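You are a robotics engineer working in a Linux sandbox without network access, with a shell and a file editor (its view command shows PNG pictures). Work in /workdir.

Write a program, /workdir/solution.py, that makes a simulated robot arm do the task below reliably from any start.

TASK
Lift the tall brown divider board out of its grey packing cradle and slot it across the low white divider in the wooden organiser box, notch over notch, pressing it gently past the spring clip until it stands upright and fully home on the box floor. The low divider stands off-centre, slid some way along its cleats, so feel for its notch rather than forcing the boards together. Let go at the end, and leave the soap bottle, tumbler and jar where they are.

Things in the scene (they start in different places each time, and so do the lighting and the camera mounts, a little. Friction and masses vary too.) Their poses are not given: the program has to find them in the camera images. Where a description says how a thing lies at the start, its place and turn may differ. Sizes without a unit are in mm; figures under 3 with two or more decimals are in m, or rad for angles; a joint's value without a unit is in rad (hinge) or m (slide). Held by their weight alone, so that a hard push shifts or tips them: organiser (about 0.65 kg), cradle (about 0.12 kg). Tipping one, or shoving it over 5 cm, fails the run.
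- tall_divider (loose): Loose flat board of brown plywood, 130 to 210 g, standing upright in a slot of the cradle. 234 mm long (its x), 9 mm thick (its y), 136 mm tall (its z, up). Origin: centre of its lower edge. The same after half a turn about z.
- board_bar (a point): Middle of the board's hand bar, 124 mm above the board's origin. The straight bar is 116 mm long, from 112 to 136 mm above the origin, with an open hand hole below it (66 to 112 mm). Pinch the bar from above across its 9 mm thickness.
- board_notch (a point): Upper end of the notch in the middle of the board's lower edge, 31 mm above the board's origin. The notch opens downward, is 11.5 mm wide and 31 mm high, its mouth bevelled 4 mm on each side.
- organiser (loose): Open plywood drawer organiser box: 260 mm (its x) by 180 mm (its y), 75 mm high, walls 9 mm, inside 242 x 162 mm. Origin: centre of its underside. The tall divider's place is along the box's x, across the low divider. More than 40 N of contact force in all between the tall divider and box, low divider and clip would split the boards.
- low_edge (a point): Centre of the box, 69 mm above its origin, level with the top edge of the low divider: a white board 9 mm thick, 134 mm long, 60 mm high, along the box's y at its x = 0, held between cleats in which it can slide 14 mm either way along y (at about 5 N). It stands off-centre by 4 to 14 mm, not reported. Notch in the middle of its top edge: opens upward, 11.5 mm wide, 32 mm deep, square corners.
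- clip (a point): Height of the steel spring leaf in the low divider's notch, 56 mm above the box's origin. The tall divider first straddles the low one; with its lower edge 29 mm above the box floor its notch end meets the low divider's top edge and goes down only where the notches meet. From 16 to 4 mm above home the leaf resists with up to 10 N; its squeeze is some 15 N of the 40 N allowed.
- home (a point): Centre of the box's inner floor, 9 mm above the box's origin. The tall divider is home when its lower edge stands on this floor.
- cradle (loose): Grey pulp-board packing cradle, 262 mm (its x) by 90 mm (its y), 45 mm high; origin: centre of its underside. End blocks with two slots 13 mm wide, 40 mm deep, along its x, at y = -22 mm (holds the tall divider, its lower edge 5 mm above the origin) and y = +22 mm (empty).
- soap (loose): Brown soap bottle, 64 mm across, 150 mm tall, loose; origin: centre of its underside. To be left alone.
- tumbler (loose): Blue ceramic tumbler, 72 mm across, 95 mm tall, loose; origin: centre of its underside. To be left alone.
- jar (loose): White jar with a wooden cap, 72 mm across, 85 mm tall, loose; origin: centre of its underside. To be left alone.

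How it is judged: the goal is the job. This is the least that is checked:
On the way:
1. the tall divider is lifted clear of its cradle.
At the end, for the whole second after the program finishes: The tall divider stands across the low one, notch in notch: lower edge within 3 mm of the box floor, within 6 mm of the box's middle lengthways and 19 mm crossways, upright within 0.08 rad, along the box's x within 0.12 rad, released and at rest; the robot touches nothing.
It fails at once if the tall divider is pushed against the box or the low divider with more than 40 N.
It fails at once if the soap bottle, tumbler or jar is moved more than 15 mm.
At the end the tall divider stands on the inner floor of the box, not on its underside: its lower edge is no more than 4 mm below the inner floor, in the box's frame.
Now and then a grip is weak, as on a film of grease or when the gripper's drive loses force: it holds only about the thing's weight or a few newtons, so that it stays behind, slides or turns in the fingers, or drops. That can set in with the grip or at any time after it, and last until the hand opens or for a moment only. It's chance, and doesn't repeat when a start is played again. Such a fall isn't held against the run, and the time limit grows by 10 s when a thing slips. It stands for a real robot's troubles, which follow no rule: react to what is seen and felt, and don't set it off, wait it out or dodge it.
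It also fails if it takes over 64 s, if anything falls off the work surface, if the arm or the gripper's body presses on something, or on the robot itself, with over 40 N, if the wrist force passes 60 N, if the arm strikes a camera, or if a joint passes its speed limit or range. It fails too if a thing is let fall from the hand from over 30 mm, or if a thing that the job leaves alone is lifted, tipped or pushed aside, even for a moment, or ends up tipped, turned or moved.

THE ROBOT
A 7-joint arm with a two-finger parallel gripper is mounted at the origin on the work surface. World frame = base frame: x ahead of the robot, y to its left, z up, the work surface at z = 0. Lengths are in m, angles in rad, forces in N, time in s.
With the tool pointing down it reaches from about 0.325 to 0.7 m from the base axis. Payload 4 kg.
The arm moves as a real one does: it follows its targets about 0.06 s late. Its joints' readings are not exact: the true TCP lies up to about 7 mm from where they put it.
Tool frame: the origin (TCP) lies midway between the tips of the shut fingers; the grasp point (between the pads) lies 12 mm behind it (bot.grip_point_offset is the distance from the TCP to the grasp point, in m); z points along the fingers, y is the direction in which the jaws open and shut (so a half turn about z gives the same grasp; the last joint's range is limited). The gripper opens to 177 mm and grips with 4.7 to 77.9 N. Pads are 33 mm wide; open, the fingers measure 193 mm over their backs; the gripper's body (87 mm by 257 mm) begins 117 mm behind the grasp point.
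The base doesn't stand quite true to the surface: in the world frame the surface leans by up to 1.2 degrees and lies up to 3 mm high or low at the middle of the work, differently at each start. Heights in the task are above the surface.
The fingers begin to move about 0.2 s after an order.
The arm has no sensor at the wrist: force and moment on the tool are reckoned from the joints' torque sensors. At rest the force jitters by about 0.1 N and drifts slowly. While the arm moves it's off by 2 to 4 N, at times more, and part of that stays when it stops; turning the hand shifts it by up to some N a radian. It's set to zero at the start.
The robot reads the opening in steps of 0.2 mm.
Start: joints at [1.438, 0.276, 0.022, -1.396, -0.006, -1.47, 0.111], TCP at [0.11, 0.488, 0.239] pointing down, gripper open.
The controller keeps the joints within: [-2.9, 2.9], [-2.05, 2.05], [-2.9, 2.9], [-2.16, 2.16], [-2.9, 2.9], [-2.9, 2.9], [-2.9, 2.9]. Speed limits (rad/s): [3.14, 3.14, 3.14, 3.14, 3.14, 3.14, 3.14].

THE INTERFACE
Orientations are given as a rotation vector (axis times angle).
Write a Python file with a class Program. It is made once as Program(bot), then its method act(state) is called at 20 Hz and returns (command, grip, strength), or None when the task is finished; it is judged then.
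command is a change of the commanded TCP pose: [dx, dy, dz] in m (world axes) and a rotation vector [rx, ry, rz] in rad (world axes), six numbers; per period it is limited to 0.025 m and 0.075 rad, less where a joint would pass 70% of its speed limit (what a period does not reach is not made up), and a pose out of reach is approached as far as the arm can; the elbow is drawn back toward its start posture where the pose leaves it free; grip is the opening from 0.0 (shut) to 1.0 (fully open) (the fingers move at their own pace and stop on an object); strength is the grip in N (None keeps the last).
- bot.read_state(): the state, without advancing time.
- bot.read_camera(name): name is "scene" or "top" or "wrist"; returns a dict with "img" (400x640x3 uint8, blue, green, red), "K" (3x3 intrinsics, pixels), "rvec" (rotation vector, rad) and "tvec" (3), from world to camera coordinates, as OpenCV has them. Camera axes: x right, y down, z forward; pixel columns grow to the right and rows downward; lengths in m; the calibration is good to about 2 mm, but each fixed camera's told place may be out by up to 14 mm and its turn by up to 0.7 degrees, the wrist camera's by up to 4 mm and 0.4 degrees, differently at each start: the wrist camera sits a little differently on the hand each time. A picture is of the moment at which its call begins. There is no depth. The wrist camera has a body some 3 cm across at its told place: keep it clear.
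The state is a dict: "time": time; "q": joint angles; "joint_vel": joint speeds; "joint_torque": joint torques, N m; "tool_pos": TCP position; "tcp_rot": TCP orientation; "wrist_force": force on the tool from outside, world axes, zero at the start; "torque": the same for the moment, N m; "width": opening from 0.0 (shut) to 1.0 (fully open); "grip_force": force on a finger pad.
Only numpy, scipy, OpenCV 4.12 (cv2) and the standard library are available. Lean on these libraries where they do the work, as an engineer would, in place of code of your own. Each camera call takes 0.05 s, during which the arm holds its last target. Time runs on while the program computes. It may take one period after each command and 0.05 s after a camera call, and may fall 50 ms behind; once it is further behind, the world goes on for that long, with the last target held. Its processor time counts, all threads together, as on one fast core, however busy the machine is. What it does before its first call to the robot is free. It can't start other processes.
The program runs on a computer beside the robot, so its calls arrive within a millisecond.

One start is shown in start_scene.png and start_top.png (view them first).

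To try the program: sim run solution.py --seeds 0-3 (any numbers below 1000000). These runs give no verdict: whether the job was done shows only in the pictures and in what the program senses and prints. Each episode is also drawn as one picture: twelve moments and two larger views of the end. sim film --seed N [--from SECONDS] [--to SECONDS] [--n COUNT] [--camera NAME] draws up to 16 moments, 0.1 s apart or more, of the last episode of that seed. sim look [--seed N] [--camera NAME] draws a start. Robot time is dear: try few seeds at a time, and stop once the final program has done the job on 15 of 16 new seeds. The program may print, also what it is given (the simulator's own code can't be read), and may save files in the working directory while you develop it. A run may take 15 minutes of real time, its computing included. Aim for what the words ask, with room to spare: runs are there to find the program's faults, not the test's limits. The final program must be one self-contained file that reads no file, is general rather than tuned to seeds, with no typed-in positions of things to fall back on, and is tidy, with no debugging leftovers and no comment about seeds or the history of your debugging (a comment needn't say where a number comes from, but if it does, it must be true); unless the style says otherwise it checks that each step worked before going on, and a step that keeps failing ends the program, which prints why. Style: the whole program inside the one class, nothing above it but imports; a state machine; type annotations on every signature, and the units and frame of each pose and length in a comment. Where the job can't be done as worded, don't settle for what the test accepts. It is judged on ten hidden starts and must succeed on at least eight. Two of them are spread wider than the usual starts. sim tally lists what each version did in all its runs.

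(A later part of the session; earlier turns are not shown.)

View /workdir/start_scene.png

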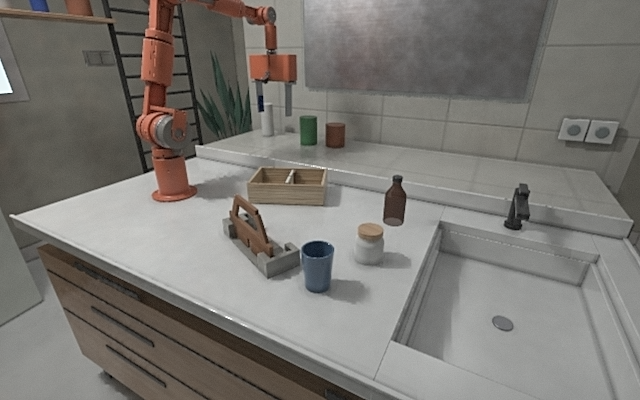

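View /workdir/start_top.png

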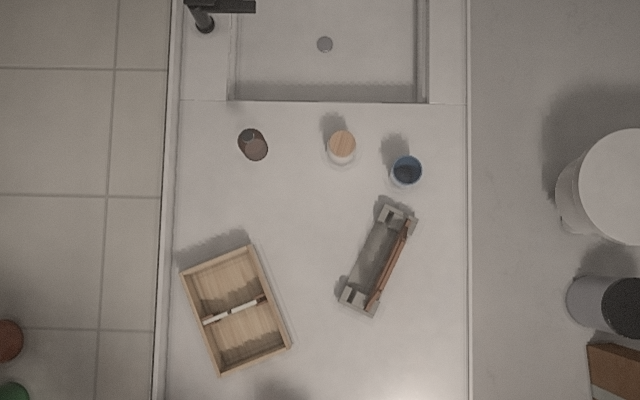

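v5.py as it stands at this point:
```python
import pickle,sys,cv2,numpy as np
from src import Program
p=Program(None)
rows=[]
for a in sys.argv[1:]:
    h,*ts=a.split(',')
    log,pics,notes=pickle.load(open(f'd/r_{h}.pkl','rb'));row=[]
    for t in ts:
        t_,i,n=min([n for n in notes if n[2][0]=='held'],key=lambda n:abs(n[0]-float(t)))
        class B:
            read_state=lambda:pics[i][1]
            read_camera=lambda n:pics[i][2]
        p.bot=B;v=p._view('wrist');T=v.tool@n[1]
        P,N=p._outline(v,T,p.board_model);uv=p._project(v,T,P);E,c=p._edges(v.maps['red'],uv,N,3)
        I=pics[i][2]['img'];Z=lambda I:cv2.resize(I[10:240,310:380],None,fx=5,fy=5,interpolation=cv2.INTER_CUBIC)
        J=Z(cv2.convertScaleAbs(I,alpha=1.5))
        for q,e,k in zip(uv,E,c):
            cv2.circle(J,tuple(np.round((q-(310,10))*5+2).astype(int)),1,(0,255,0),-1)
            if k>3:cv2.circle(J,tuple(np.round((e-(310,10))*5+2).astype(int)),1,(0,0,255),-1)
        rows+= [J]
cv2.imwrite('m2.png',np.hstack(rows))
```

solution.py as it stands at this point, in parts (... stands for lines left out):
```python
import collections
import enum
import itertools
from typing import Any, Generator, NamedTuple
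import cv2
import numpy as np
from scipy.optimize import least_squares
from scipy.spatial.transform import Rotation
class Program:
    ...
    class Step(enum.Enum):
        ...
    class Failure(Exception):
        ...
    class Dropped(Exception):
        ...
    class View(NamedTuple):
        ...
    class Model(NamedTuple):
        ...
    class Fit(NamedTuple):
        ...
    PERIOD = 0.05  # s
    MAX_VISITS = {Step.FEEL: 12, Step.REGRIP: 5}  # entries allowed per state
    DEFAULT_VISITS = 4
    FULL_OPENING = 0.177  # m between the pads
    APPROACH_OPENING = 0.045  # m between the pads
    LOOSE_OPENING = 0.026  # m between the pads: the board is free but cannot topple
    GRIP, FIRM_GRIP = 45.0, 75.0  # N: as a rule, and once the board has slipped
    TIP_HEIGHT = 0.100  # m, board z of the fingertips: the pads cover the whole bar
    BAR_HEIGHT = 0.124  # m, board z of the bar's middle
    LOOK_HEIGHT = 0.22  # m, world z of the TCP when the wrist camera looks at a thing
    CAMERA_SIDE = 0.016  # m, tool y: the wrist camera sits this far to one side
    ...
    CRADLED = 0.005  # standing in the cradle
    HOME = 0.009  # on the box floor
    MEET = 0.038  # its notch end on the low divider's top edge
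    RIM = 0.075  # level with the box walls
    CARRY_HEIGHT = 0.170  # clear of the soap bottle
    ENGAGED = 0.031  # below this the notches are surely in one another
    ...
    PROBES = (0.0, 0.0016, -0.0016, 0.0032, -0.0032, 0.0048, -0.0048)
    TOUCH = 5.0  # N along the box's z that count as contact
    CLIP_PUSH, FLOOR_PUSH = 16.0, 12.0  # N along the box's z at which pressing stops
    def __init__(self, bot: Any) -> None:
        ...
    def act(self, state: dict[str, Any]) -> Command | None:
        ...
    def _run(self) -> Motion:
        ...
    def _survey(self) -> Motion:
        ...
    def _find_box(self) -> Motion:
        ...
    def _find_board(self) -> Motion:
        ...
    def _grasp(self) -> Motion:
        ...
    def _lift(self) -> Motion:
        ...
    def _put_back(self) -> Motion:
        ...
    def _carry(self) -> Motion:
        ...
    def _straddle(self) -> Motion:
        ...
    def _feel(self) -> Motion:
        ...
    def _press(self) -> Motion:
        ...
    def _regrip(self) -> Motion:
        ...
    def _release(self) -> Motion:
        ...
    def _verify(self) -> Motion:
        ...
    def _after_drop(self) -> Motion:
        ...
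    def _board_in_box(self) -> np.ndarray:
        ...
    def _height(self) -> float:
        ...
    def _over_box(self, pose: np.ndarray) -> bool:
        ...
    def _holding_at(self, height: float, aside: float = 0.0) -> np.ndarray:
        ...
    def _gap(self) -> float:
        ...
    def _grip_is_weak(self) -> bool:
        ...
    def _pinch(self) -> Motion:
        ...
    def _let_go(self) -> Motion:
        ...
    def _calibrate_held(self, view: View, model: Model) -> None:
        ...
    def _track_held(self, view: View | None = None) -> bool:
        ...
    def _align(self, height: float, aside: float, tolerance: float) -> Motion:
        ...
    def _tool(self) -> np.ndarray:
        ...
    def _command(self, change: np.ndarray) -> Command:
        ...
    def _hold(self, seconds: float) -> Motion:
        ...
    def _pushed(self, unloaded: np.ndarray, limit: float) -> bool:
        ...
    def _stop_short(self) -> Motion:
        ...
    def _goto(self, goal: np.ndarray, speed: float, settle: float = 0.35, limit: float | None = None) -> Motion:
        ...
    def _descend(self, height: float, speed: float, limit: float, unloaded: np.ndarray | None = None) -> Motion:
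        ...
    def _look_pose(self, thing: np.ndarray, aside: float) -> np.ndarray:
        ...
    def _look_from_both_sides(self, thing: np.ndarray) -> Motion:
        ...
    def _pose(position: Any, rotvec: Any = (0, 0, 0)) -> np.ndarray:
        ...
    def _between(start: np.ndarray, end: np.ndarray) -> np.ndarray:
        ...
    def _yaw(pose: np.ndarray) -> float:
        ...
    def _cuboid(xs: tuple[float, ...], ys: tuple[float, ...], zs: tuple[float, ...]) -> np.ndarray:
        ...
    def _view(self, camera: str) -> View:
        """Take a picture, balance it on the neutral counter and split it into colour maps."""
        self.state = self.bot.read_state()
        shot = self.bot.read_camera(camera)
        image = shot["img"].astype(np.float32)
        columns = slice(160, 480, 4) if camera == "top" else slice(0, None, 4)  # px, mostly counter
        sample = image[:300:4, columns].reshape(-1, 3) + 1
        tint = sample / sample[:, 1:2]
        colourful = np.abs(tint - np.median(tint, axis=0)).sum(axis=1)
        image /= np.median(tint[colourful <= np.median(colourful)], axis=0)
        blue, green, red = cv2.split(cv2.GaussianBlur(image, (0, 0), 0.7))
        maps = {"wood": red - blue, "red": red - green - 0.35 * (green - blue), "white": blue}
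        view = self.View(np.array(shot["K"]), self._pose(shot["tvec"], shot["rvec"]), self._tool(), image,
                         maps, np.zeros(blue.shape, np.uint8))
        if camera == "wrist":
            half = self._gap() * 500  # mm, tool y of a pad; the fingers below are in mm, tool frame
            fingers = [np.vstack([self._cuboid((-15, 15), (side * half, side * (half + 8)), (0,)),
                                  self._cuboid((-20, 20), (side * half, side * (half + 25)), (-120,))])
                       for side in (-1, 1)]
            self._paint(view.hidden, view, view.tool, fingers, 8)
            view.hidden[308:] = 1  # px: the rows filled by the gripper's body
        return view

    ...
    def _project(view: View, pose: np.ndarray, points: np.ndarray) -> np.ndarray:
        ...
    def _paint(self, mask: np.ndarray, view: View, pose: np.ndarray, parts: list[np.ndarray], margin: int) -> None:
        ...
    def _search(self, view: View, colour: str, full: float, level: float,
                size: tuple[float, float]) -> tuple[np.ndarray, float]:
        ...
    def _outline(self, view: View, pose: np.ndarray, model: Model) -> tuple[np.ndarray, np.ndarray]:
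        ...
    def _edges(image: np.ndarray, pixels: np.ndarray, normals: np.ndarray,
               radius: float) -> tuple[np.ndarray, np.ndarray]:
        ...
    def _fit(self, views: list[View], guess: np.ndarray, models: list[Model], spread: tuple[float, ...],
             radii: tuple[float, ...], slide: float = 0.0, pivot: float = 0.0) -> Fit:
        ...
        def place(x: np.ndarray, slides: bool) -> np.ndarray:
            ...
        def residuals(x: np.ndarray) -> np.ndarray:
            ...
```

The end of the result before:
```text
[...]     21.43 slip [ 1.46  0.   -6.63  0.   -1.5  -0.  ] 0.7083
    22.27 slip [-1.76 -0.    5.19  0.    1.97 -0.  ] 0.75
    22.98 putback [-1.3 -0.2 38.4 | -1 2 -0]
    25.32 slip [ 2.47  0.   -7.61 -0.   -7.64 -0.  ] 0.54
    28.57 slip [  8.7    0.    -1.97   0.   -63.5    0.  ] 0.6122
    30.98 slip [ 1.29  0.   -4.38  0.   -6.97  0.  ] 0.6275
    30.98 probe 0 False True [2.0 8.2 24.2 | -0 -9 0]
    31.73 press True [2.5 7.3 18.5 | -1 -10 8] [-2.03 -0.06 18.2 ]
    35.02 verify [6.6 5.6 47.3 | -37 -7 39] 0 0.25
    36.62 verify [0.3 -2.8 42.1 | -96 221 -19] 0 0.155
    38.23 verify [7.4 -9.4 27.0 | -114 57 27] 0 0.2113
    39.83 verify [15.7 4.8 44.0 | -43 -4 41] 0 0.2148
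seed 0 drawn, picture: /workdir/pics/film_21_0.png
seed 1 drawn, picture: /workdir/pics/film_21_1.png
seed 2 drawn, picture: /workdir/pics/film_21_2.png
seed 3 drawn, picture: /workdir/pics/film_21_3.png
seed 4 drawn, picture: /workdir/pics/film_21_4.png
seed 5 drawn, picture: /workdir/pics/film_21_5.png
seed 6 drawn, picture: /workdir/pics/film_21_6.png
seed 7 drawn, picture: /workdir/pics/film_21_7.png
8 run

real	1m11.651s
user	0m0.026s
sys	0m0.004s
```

```bash
cd /workdir; cat d/r_52cba4.txt; grep held d/r_197736.txt; python3 v5.py daefb0,9,9.8 197736,11,16 52cba4,9.5,10.9,25.3; cat > v6.py <<'E'
import pickle,sys,cv2,numpy as np
out=[]
for h in sys.argv[1:]:
    log,pics,notes=pickle.load(open(f'd/r_{h}.pkl','rb'))
    t,i,n=[n for n in notes if n[2][0]=='verify'][0]
    out.append(np.vstack([cv2.resize(pics[k][2]['img'][20:320,150:480],None,fx=1.5,fy=1.5,interpolation=cv2.INTER_CUBIC) for k in(i-1,i)]))
cv2.imwrite('m.png',np.hstack(out))
E
python3 v6.py daefb0 197736 c9cb53 52cba4
```

View /workdir/m2.png

View /workdir/m.png

```text
0.00 step SURVEY
0.05 survey [515.0 -220.0 0.0 | 0 0 -262] 0.8301 [450.0 35.0 0.0 | 0 0 314] 0.8036
0.05 step FIND_BOX
3.83 box [520.3 -212.8 -4.2 | 19 -9 -236] 0.008495 0.9607
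3.83 step FIND_BOARD
6.17 board [449.9 34.9 4.0 | 12 -18 314] [449.6 41.8 2.7 | 8 -16 301] 0 0.6335
6.17 step GRASP
9.32 held [1.7 7.9 99.4 | -48 0 -51] 0.6967 calib 8.629 45
9.32 step LIFT
9.93 held [3.1 8.0 103.1 | -48 16 -52] 0.7292 [  1.36   0.    -3.66   0.   -16.09   0.  ] 8.629 45
10.93 held [4.3 8.2 107.4 | -48 26 -52] 0.6875 [  2.61   0.    -7.99   0.   -25.94   0.  ] 8.629 45
10.93 slip [  2.61   0.    -7.99   0.   -25.94   0.  ] 0.6875
10.93 step PUT_BACK
11.78 held [4.5 8.2 108.3 | -48 26 -52] 0.6667 [ 0.21  0.   -0.86  0.    0.16 -0.  ] 8.445 75
13.53 held [4.1 8.1 105.4 | -48 26 -52] 0.6875 [-0.14 -0.    2.02 -0.   -0.31 -0.  ] 8.445 75
13.53 putback [-0.3 -0.3 -0.3 | 0 1 -2]
14.78 step FIND_BOARD
16.68 board [453.1 34.6 4.1 | 11 -18 349] [448.1 41.4 2.0 | 9 -14 298] 0 0.6425
16.68 step GRASP
19.82 held [1.5 8.3 99.3 | -51 1 -52] 0.8527 calib 8.261 75
19.82 step LIFT
20.43 held [2.3 8.4 102.9 | -51 2 -52] 0.7083 [ 0.77  0.   -3.69  0.   -1.28 -0.  ] 8.261 75
21.43 held [3.0 8.5 105.9 | -51 3 -52] 0.7083 [ 1.46  0.   -6.63  0.   -1.5  -0.  ] 8.261 75
21.43 slip [ 1.46  0.   -6.63  0.   -1.5  -0.  ] 0.7083
21.43 step PUT_BACK
22.27 held [1.2 8.3 100.7 | -51 1 -52] 0.75 [-1.76 -0.    5.19  0.    1.97 -0.  ] 8.261 75
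22.27 slip [-1.76 -0.    5.19  0.    1.97 -0.  ] 0.75
22.98 held [2.7 8.3 102.3 | -51 3 -52] 0.7708 [ 1.55  0.   -1.57  0.   -2.34  0.  ] 8.261 75
22.98 putback [-1.3 -0.2 38.4 | -1 2 -0]
23.98 step CARRY
25.32 held [3.7 8.6 108.3 | -51 8 -52] 0.54 [ 2.47  0.   -7.61 -0.   -7.64 -0.  ] 8.261 75
25.32 slip [ 2.47  0.   -7.61 -0.   -7.64 -0.  ] 0.54
26.23 step STRADDLE
26.23 held [4.3 8.7 111.4 | -51 11 -52] 0.6458 [ 0.6   0.   -3.16  0.   -2.81  0.  ] 8.261 75
26.23 align [520.5 -212.4 -4.1 | 19 -9 -237] 0.008191 0.9653 [-0.0 8.2 89.3 | -4 1 2] [-0.05  0.05  4.3 ]
28.57 held [12.4 8.2 110.2 | -51 72 -55] 0.6122 [  8.7    0.    -1.97   0.   -63.5    0.  ] 8.261 75
28.57 slip [  8.7    0.    -1.97   0.   -63.5    0.  ] 0.6122
28.57 step FEEL
28.62 held [13.3 8.1 109.0 | -51 94 -57] 0.6346 [  1.     0.     1.12   0.   -22.67   0.  ] 8.261 75
28.62 align [520.3 -212.3 -4.0 | 19 -9 -236] 0.008258 0.9741 [9.3 7.8 39.3 | -4 -64 -0] [ 9.29 -0.42 -2.7 ]
29.18 held [13.2 8.2 111.1 | -51 74 -56] 0.5918 [ 0.71  0.   -0.97  0.   -1.9   0.  ] 8.261 75
29.18 align [520.3 -212.3 -4.0 | 19 -9 -236] 0.008258 0.5253 [-1.2 7.9 41.2 | -0 1 -1] [-1.23 -0.31 -0.84]
29.62 held [11.6 8.3 109.8 | -51 73 -56] 0.5849 [-0.78  0.    0.42  0.   -0.89  0.  ] 8.261 75
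29.62 align [520.3 -212.3 -4.0 | 19 -9 -236] 0.008258 0.5417 [-0.2 8.3 42.2 | 0 1 0] [-0.23  0.01  0.17]
30.98 held [14.0 8.4 114.5 | -51 79 -56] 0.6275 [ 1.29  0.   -4.38  0.   -6.97  0.  ] 8.261 75
30.98 slip [ 1.29  0.   -4.38  0.   -6.97  0.  ] 0.6275
30.98 probe 0 False True [2.0 8.2 24.2 | -0 -9 0]
30.98 step PRESS
31.73 press True [2.5 7.3 18.5 | -1 -10 8] [-2.03 -0.06 18.2 ]
32.17 held [15.4 8.4 115.7 | -51 80 -56] 0.5636 [ 1.35  0.   -1.38  0.   -1.08 -0.  ] 8.261 75
32.17 step RELEASE
33.27 step VERIFY
35.02 verify [6.6 5.6 47.3 | -37 -7 39] 0 0.25
35.02 step VERIFY
36.62 verify [0.3 -2.8 42.1 | -96 221 -19] 0 0.155
36.62 step VERIFY
38.23 verify [7.4 -9.4 27.0 | -114 57 27] 0 0.2113
38.23 step VERIFY
39.83 verify [15.7 4.8 44.0 | -43 -4 41] 0 0.2148
9.39 held [1.0 2.9 99.5 | -9 2 -12] 0.7407 calib 8.629 44.94
9.99 held [0.8 2.9 99.3 | -9 2 -12] 0.8776 [-0.22  0.    0.17  0.    0.86  0.  ] 8.629 44.95
10.99 held [1.3 2.9 101.2 | -9 8 -12] 0.9412 [ 0.28  0.   -1.7   0.   -5.38  0.  ] 8.629 44.95
10.99 held [0.7 2.4 99.4 | -5 3 -13] 0.7308 calib 8.629 44.95
12.79 held [0.9 2.4 99.2 | -5 4 -13] 0.3137 [ 0.27 -0.    0.22 -0.   -1.47 -0.  ] 8.629 44.95
13.74 held [1.5 2.4 99.6 | -5 7 -13] 0.3922 [ 0.79 -0.   -0.14 -0.   -4.1  -0.  ] 8.629 44.95
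16.04 held [6.5 2.3 99.0 | -5 7 -13] 0.5 [ 5.85  0.    0.43  0.   -4.29  0.  ] 8.629 44.95
16.09 held [6.4 2.3 98.7 | -5 8 -13] 0.54 [-0.07  0.    0.23  0.   -0.86 -0.  ] 8.629 44.95
16.74 held [9.3 2.3 100.2 | -5 12 -13] 0.5 [ 2.74  0.   -1.24  0.   -4.8   0.  ] 8.261 74.95
17.34 held [9.3 2.3 99.9 | -5 15 -13] 0.5192 [ 0.   -0.    0.29 -0.   -3.43 -0.  ] 8.261 74.95
18.54 held [10.6 2.3 99.8 | -5 17 -13] 0.5 [ 1.36  0.    0.4   0.   -4.95  0.  ] 8.261 74.94
21.64 held [4.8 2.4 100.5 | -5 13 -13] 0.52 [-4.43 -0.   -0.24 -0.   -1.28 -0.  ] 8.261 74.96
27.94 held [0.8 2.4 100.4 | -5 2 -13] 0.5833 [-0.14  0.   -0.79  0.   -1.09  0.  ] 8.445 74.97
29.29 held [0.6 2.4 102.6 | -5 3 -13] 0.5417 [-0.37  0.   -2.99 -0.   -1.86 -0.  ] 8.445 74.98
```

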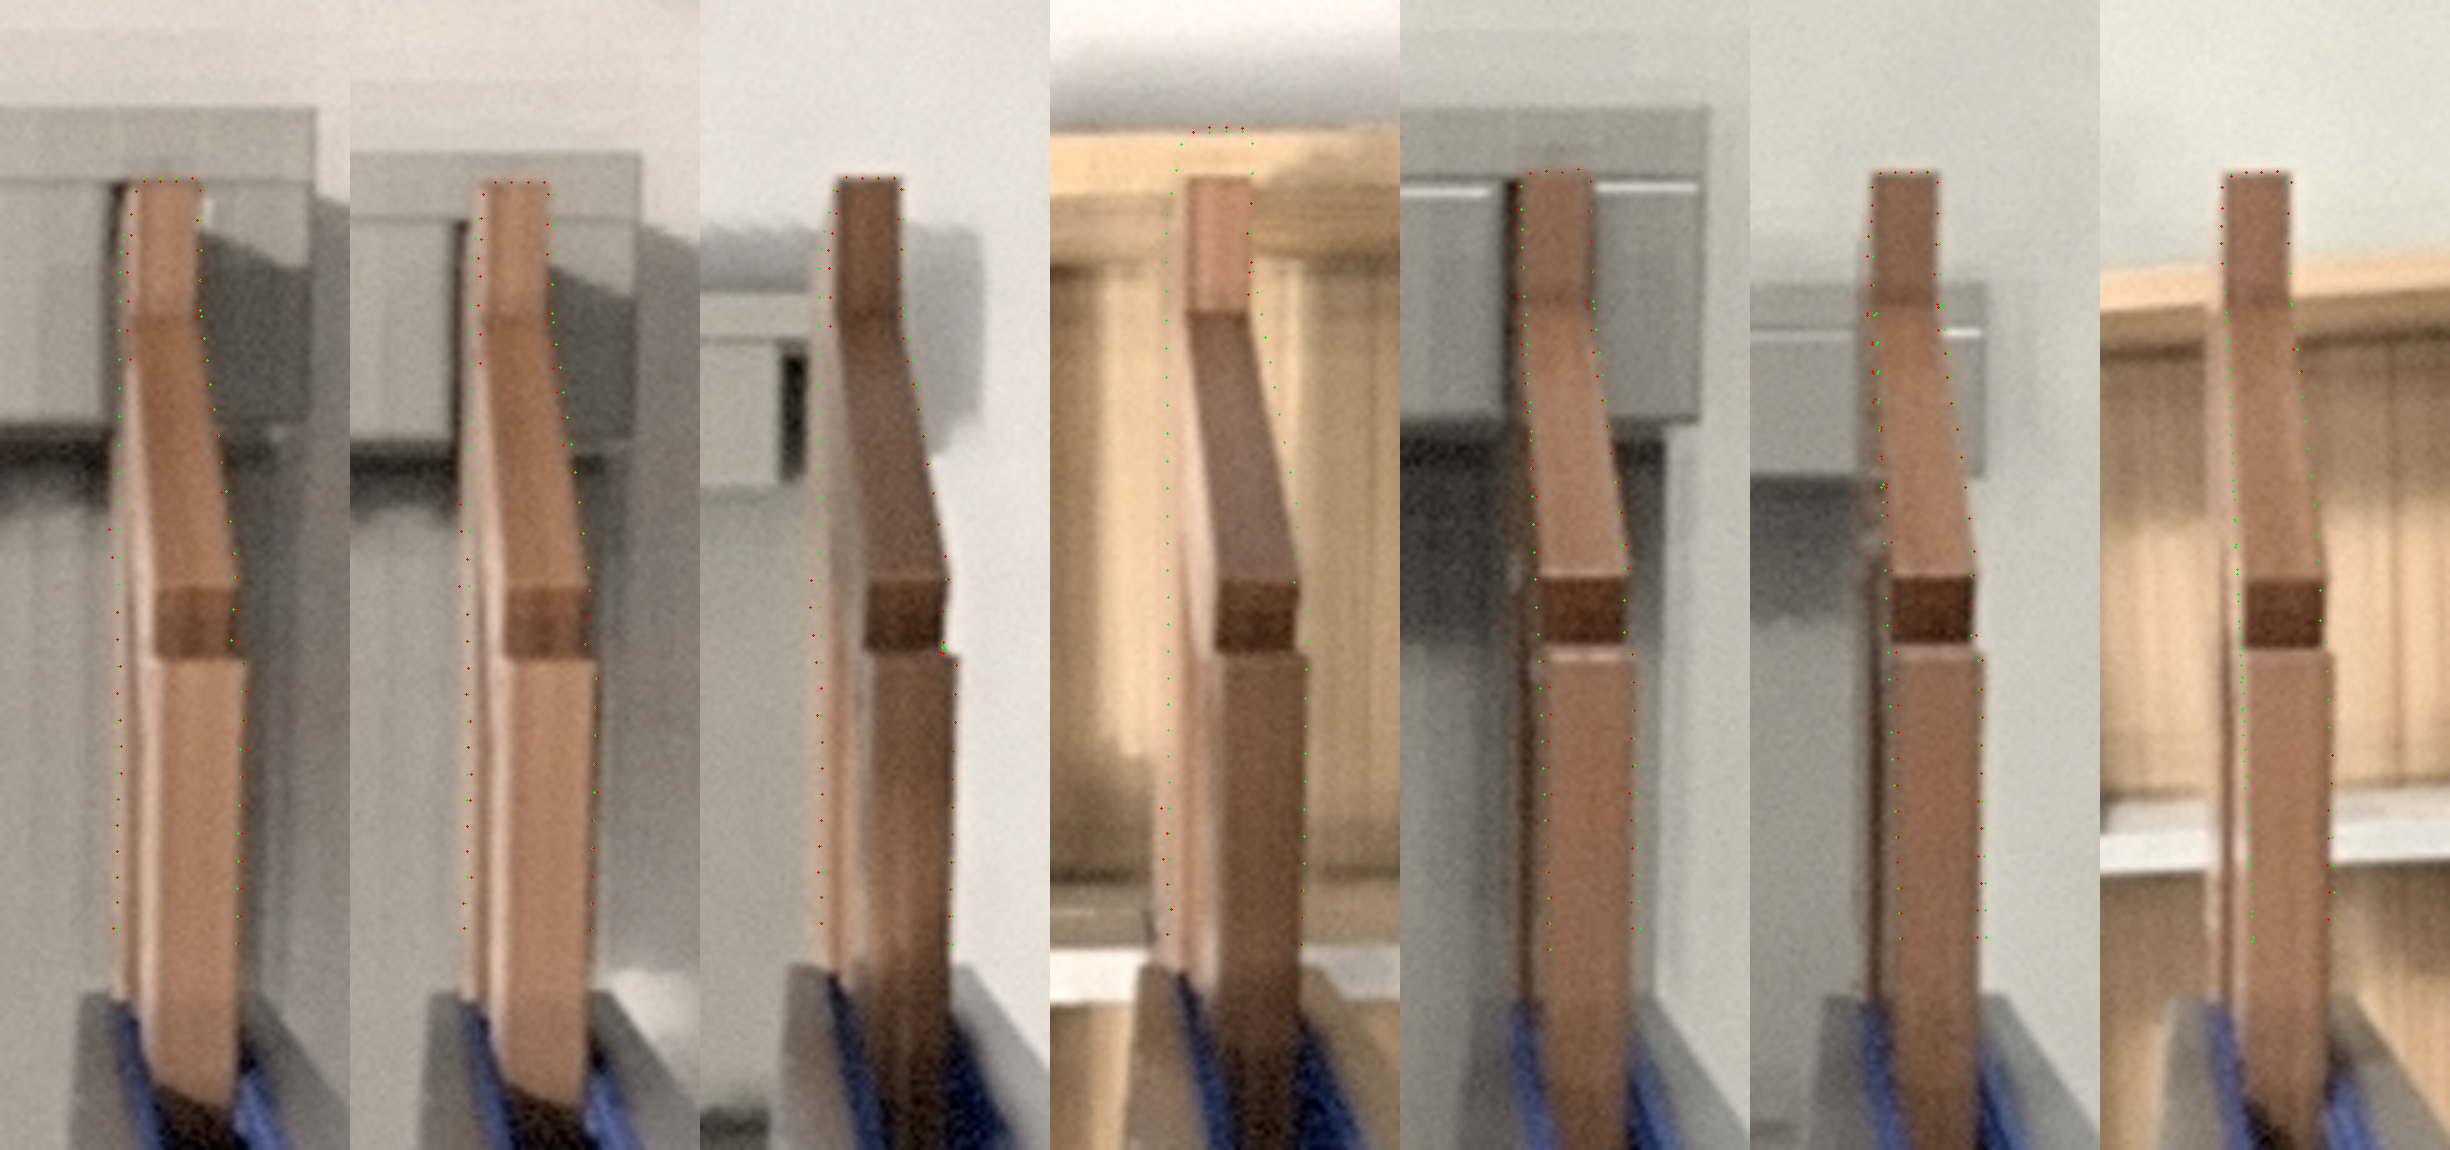

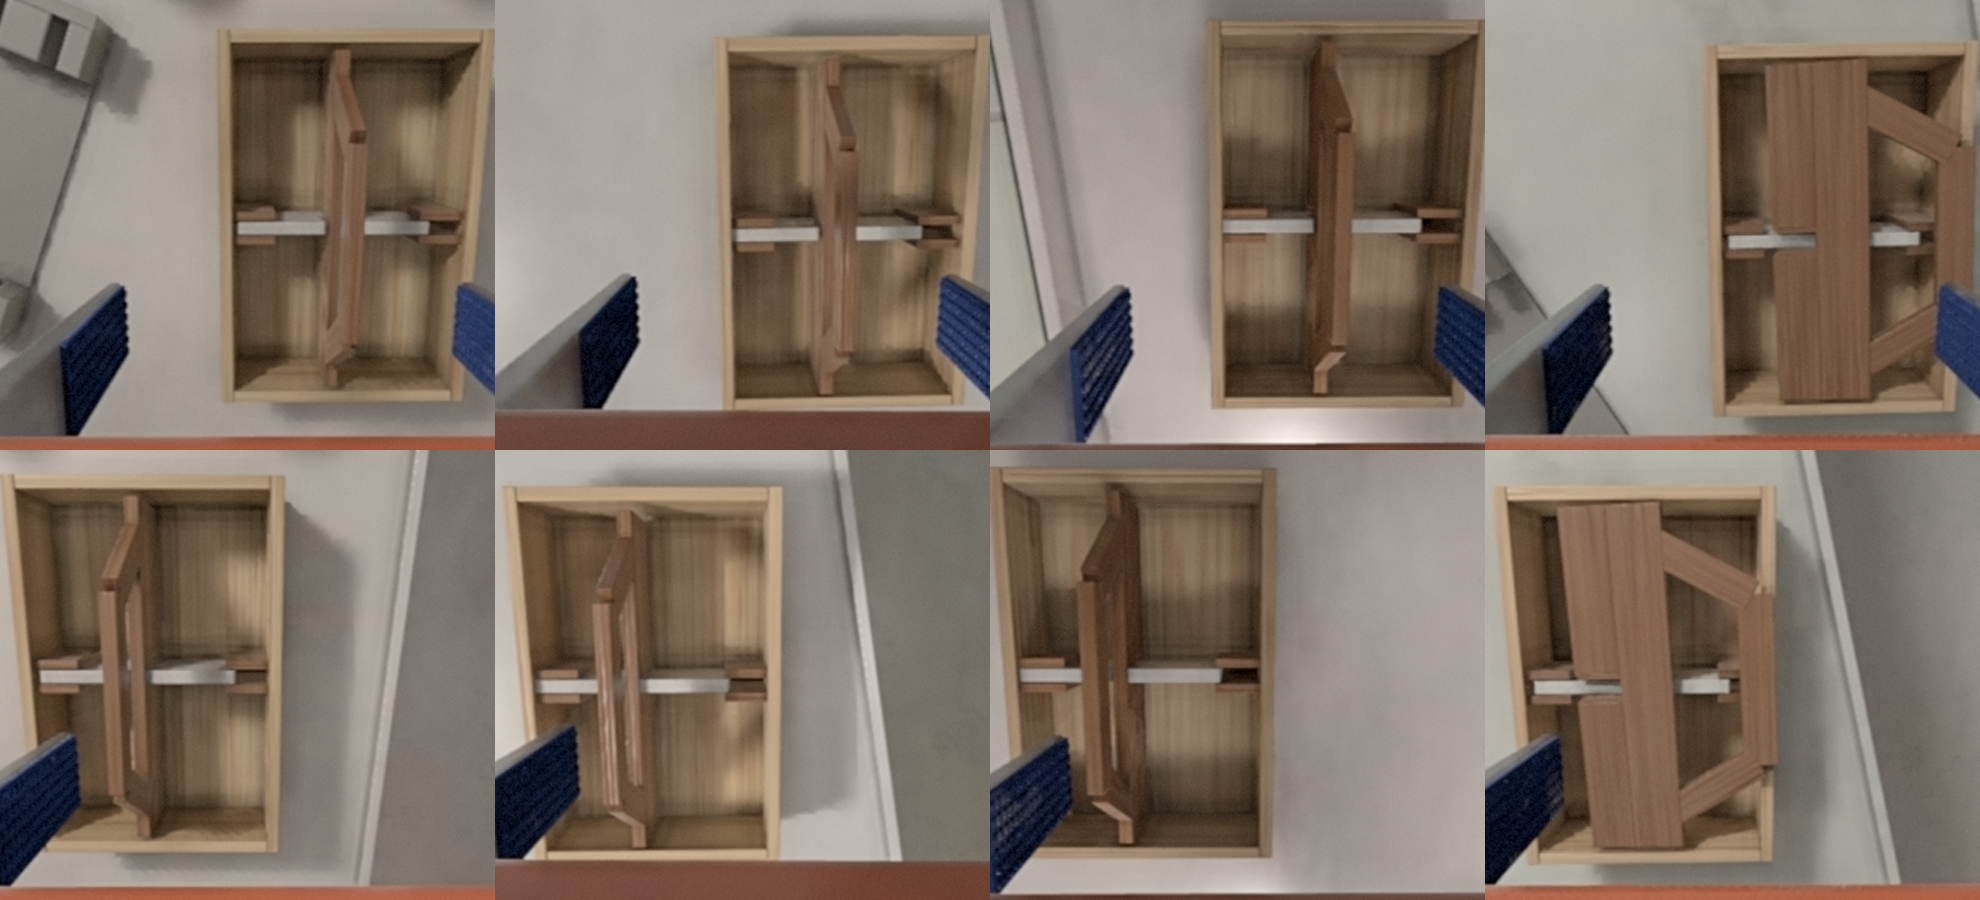

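```bash
cd /workdir; cat > v7.py <<'E'
import pickle,sys,cv2,numpy as np,glob
out=[]
for h in ['290597','6bec23','c9cb53']:
    log,pics,notes=pickle.load(open(f'd/r_{h}.pkl','rb'))
    I=pics[1][2]['img'];J=np.hstack([I[200:330,125:225],I[200:330,470:590]])
    f=J.astype('f4');B=cv2.cvtColor(np.clip((f[...,0]-f[...,2])*4+40,0,255).astype('u1'),cv2.COLOR_GRAY2BGR)
    out.append(cv2.resize(np.hstack([J,B]),None,fx=4,fy=4,interpolation=cv2.INTER_CUBIC))
cv2.imwrite('m.png',np.vstack(out))
E
python3 v7.py
```

View /workdir/m.png

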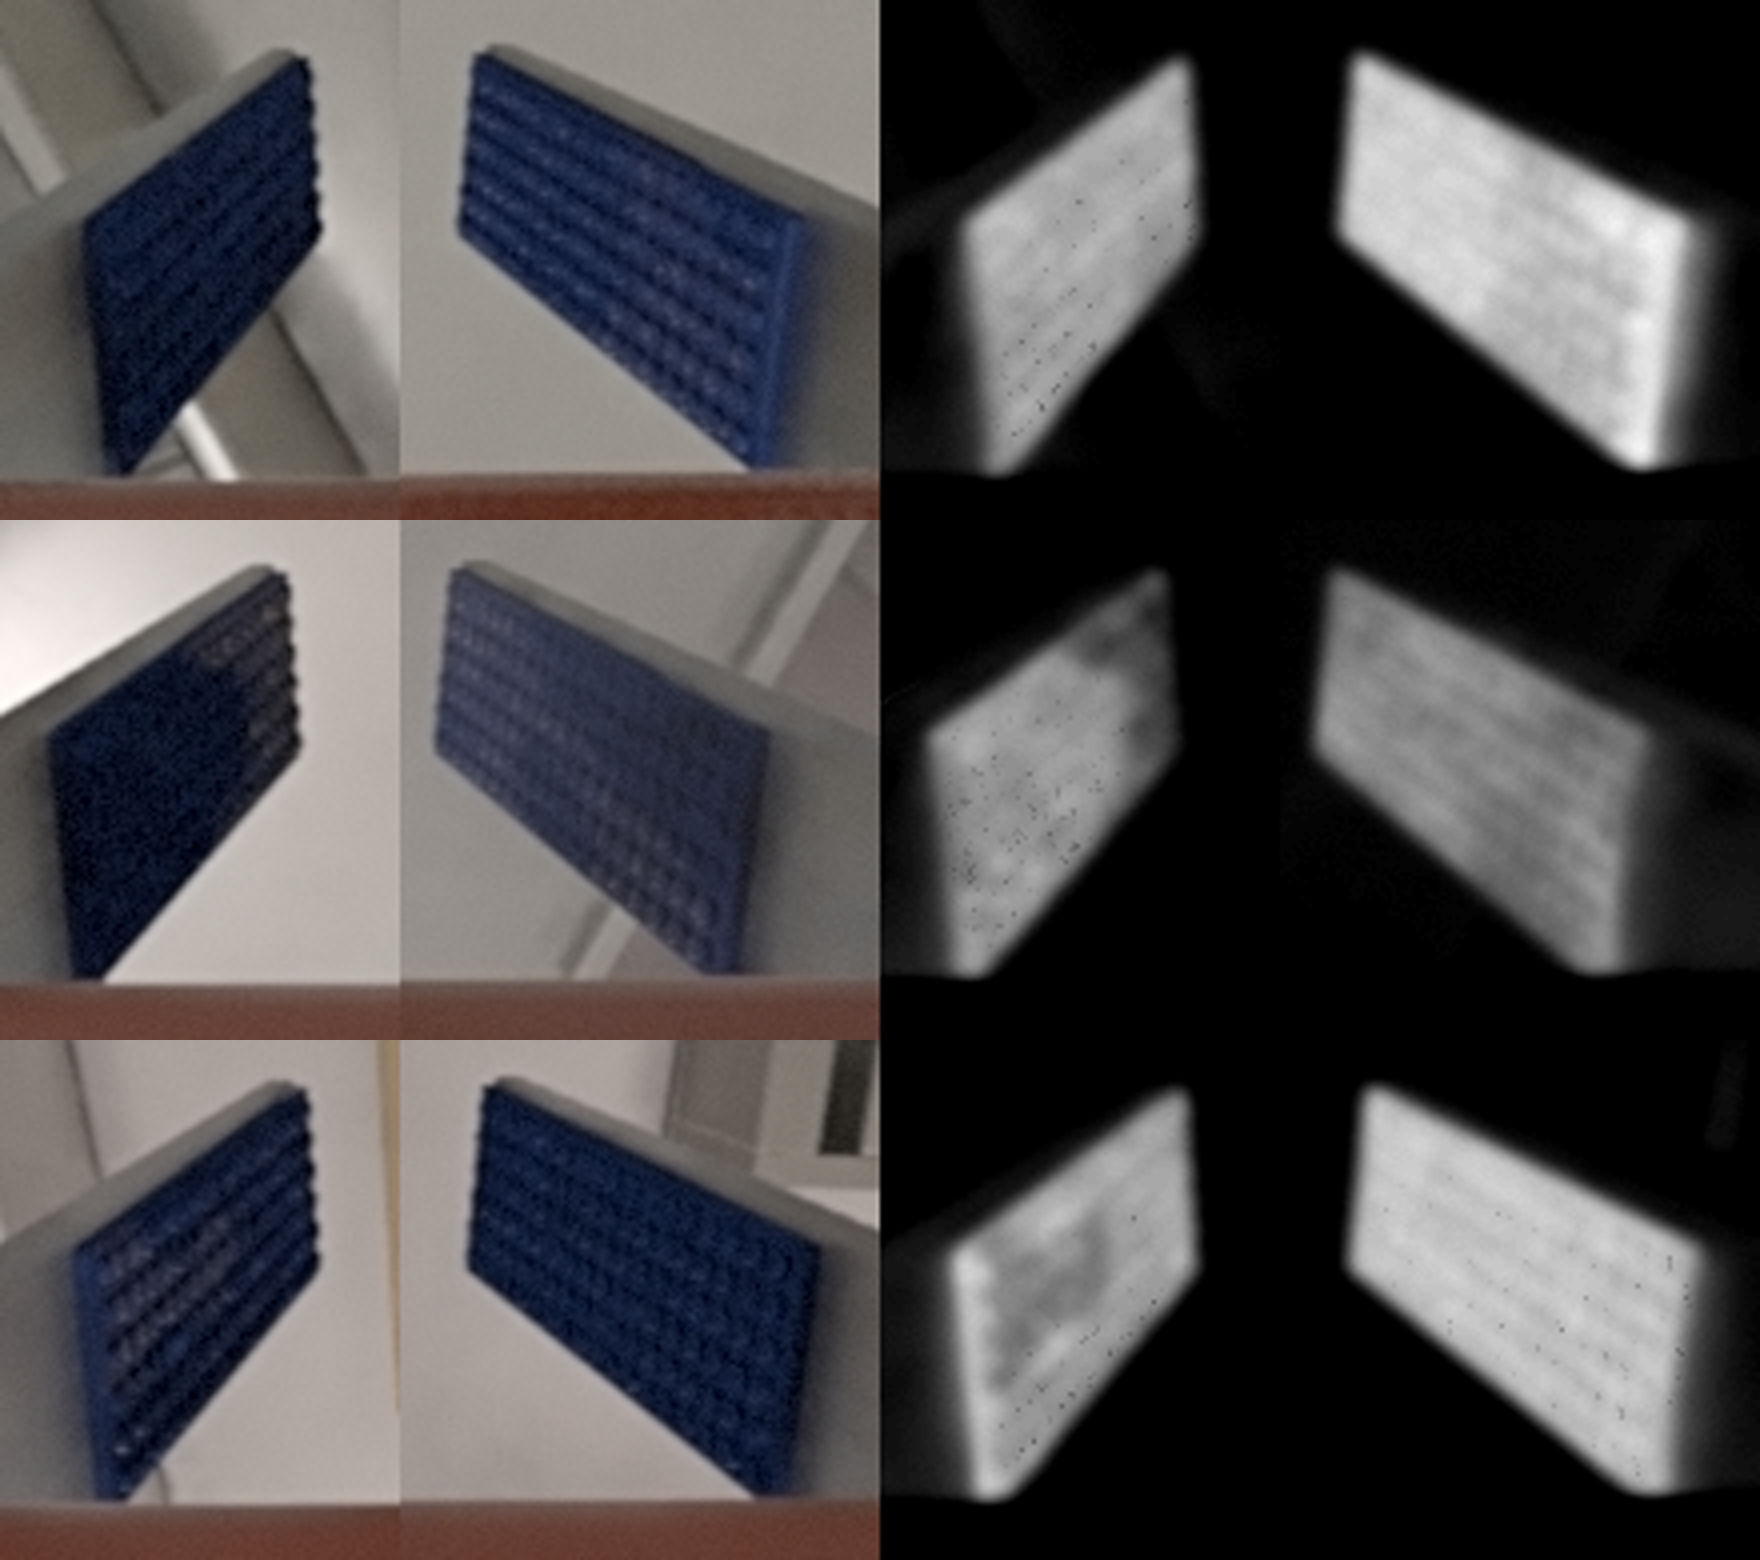

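```bash
cd /workdir; python3 - <<'E'
s=open('src.py').read()
s=s.replace('''"white": blue}''','''"white": blue,
                "blue": blue - red}''')
open('src.py','w').write(s)
E
cat > t3.py <<'E'
import pickle,sys,numpy as np,time,glob
from src import Program
from scipy.spatial.transform import Rotation
from scipy.optimize import least_squares
np.set_printoptions(suppress=True,precision=1,linewidth=160)
p=Program(None);V=[]
for f in sorted(glob.glob('d/r_*.pkl')):
    if '13bca0' in f or '61bc33' in f: continue
    log,pics,notes=pickle.load(open(f,'rb'))
    for i in (1,2):
        class B:
            read_state=lambda:pics[i][1]
            read_camera=lambda n:pics[i][2]
        p.bot=B;v=p._view('wrist');v.hidden[:308]=0;V.append(v)
def parts(g): return [np.vstack([p._cuboid((-g[0],g[0]),(s*88.5,s*(88.5+g[4])),(g[2],)),p._cuboid((-g[1],g[1]),(s*88.5,s*(88.5+g[4])),(g[3],))]) for s in(-1,1)]
g=np.array([13,16.5,0,-58,2.])
for it in range(14):
    M=p.Model(parts(g),'blue',6);F=[p._fit([v],v.tool,[M],(.003,.003,.003,.005,.005,.005),(14,6,3,3),pivot=-.2236) for v in V]
    X=np.array([p._between(np.eye(4),np.linalg.inv(v.tool@p._pose((0,0,-.2236)))@f.pose@p._pose((0,0,-.2236))) for v,f in zip(V,F)])
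    m=X.mean(0)*[0,0,.5,0,0,0]
    obs=[]
    for v,f in zip(V,F):
        T=f.pose@p._pose(-m[:3])
        P,N=p._outline(v,T,M);E,c=p._edges(v.maps['blue'],p._project(v,T,P),N,4);S,_=p._edges(v.image,E,N,2);b=np.linalg.norm(S-E,axis=1)<1.2;E[b]=S[b];obs.append((v,T,P,N,E))
    def res(h):
        out=[]
        for v,T,P,N,E in obs:
            Q=P*1e3;t=(Q[:,2]-g[2])/(g[3]-g[2]);Q=np.c_[Q[:,0]*(h[0]+t*(h[1]-h[0]))/(g[0]+t*(g[1]-g[0])),np.sign(Q[:,1])*(88.5+(abs(Q[:,1])-88.5)*h[4]/g[4]),h[2]+t*(h[3]-h[2])]
            out.append(((p._project(v,T,Q/1e3)-E)*N).sum(1))
        return np.concatenate(out+[(h-g)*1])
    r=least_squares(res,g,loss='soft_l1',f_scale=.3);g=r.x;print(np.round(g,2).tolist(),np.median(abs(r.fun)))
print(np.c_[X*1e3,[f.support*100 for f in F]]);print(X.mean(0)*1e3)
E
python3 t3.py
```

```text
[14.52, 14.86, -2.78, -58.01, 2.2] 0.6376938474781966
[14.61, 14.77, -3.97, -58.45, 2.25] 0.49654690590268885
[14.63, 14.72, -4.99, -58.86, 2.28] 0.4563816777724622
[14.68, 14.69, -5.57, -59.24, 2.29] 0.45022124217467785
[14.65, 14.67, -6.03, -59.48, 2.33] 0.4494762817994607
[14.62, 14.68, -6.71, -59.84, 2.39] 0.4867624597871337
[14.62, 14.69, -7.4, -60.4, 2.41] 0.5054890428858256
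[14.66, 14.71, -7.71, -61.01, 2.38] 0.4825243694945685
[14.6, 14.62, -8.51, -61.69, 2.5] 0.5484985913558693
[14.63, 14.84, -8.64, -62.87, 2.22] 0.6383565385221652
[14.63, 14.66, -9.38, -63.4, 2.35] 0.4431471044019829
[14.6, 14.56, -10.2, -63.97, 2.48] 0.5396516376937065
[14.54, 14.67, -10.84, -65.34, 2.42] 0.5863811264640333
[14.56, 14.64, -11.17, -66.63, 2.46] 0.6669129181283947
[[  1.8  -0.1   1.9  -1.3   3.8   0.1  46.7]
 [  2.   -1.6   0.2   2.5   2.1 -15.4  58.5]
 [ -3.5  -0.4  -3.    9.8   2.1 -26.1  67. ]
 [ -2.9  -0.    3.4   0.4   1.6  -6.9  56.5]
 [ -1.3  -0.9  -2.7  16.2   2.8 -18.3  54.9]
 [  0.4  -1.6   5.5  -1.4  -3.6  -2.7  72. ]
 [ -1.6  -5.8 -13.9   2.5   0.4 -20.9  50. ]
 [ -2.   -4.3 -12.9   0.4   1.   -8.7  54.1]
 [ -1.8   1.   -7.   16.4   4.9 -24.3  59.3]
 [ -1.5  -1.   -6.3   7.5   0.4 -30.9  61.5]
 [  0.1  -0.7  -6.2   0.6   1.  -10.1  48.9]
 [ -0.3   0.4  -1.2 -11.6   6.7  16.2  51.6]
 [ -0.5  -2.   -2.8   7.8   1.3 -20.   68.5]
 [ -1.2  -1.1  -3.   11.6   5.1 -20.6  62.4]
 [ -4.1  -0.3  -2.   10.8   3.  -18.6  55.6]
 [ -4.   -0.6  -3.   10.4   2.3 -20.5  52.2]]
[ -1.3  -1.2  -3.3   5.2   2.2 -14.2]
```

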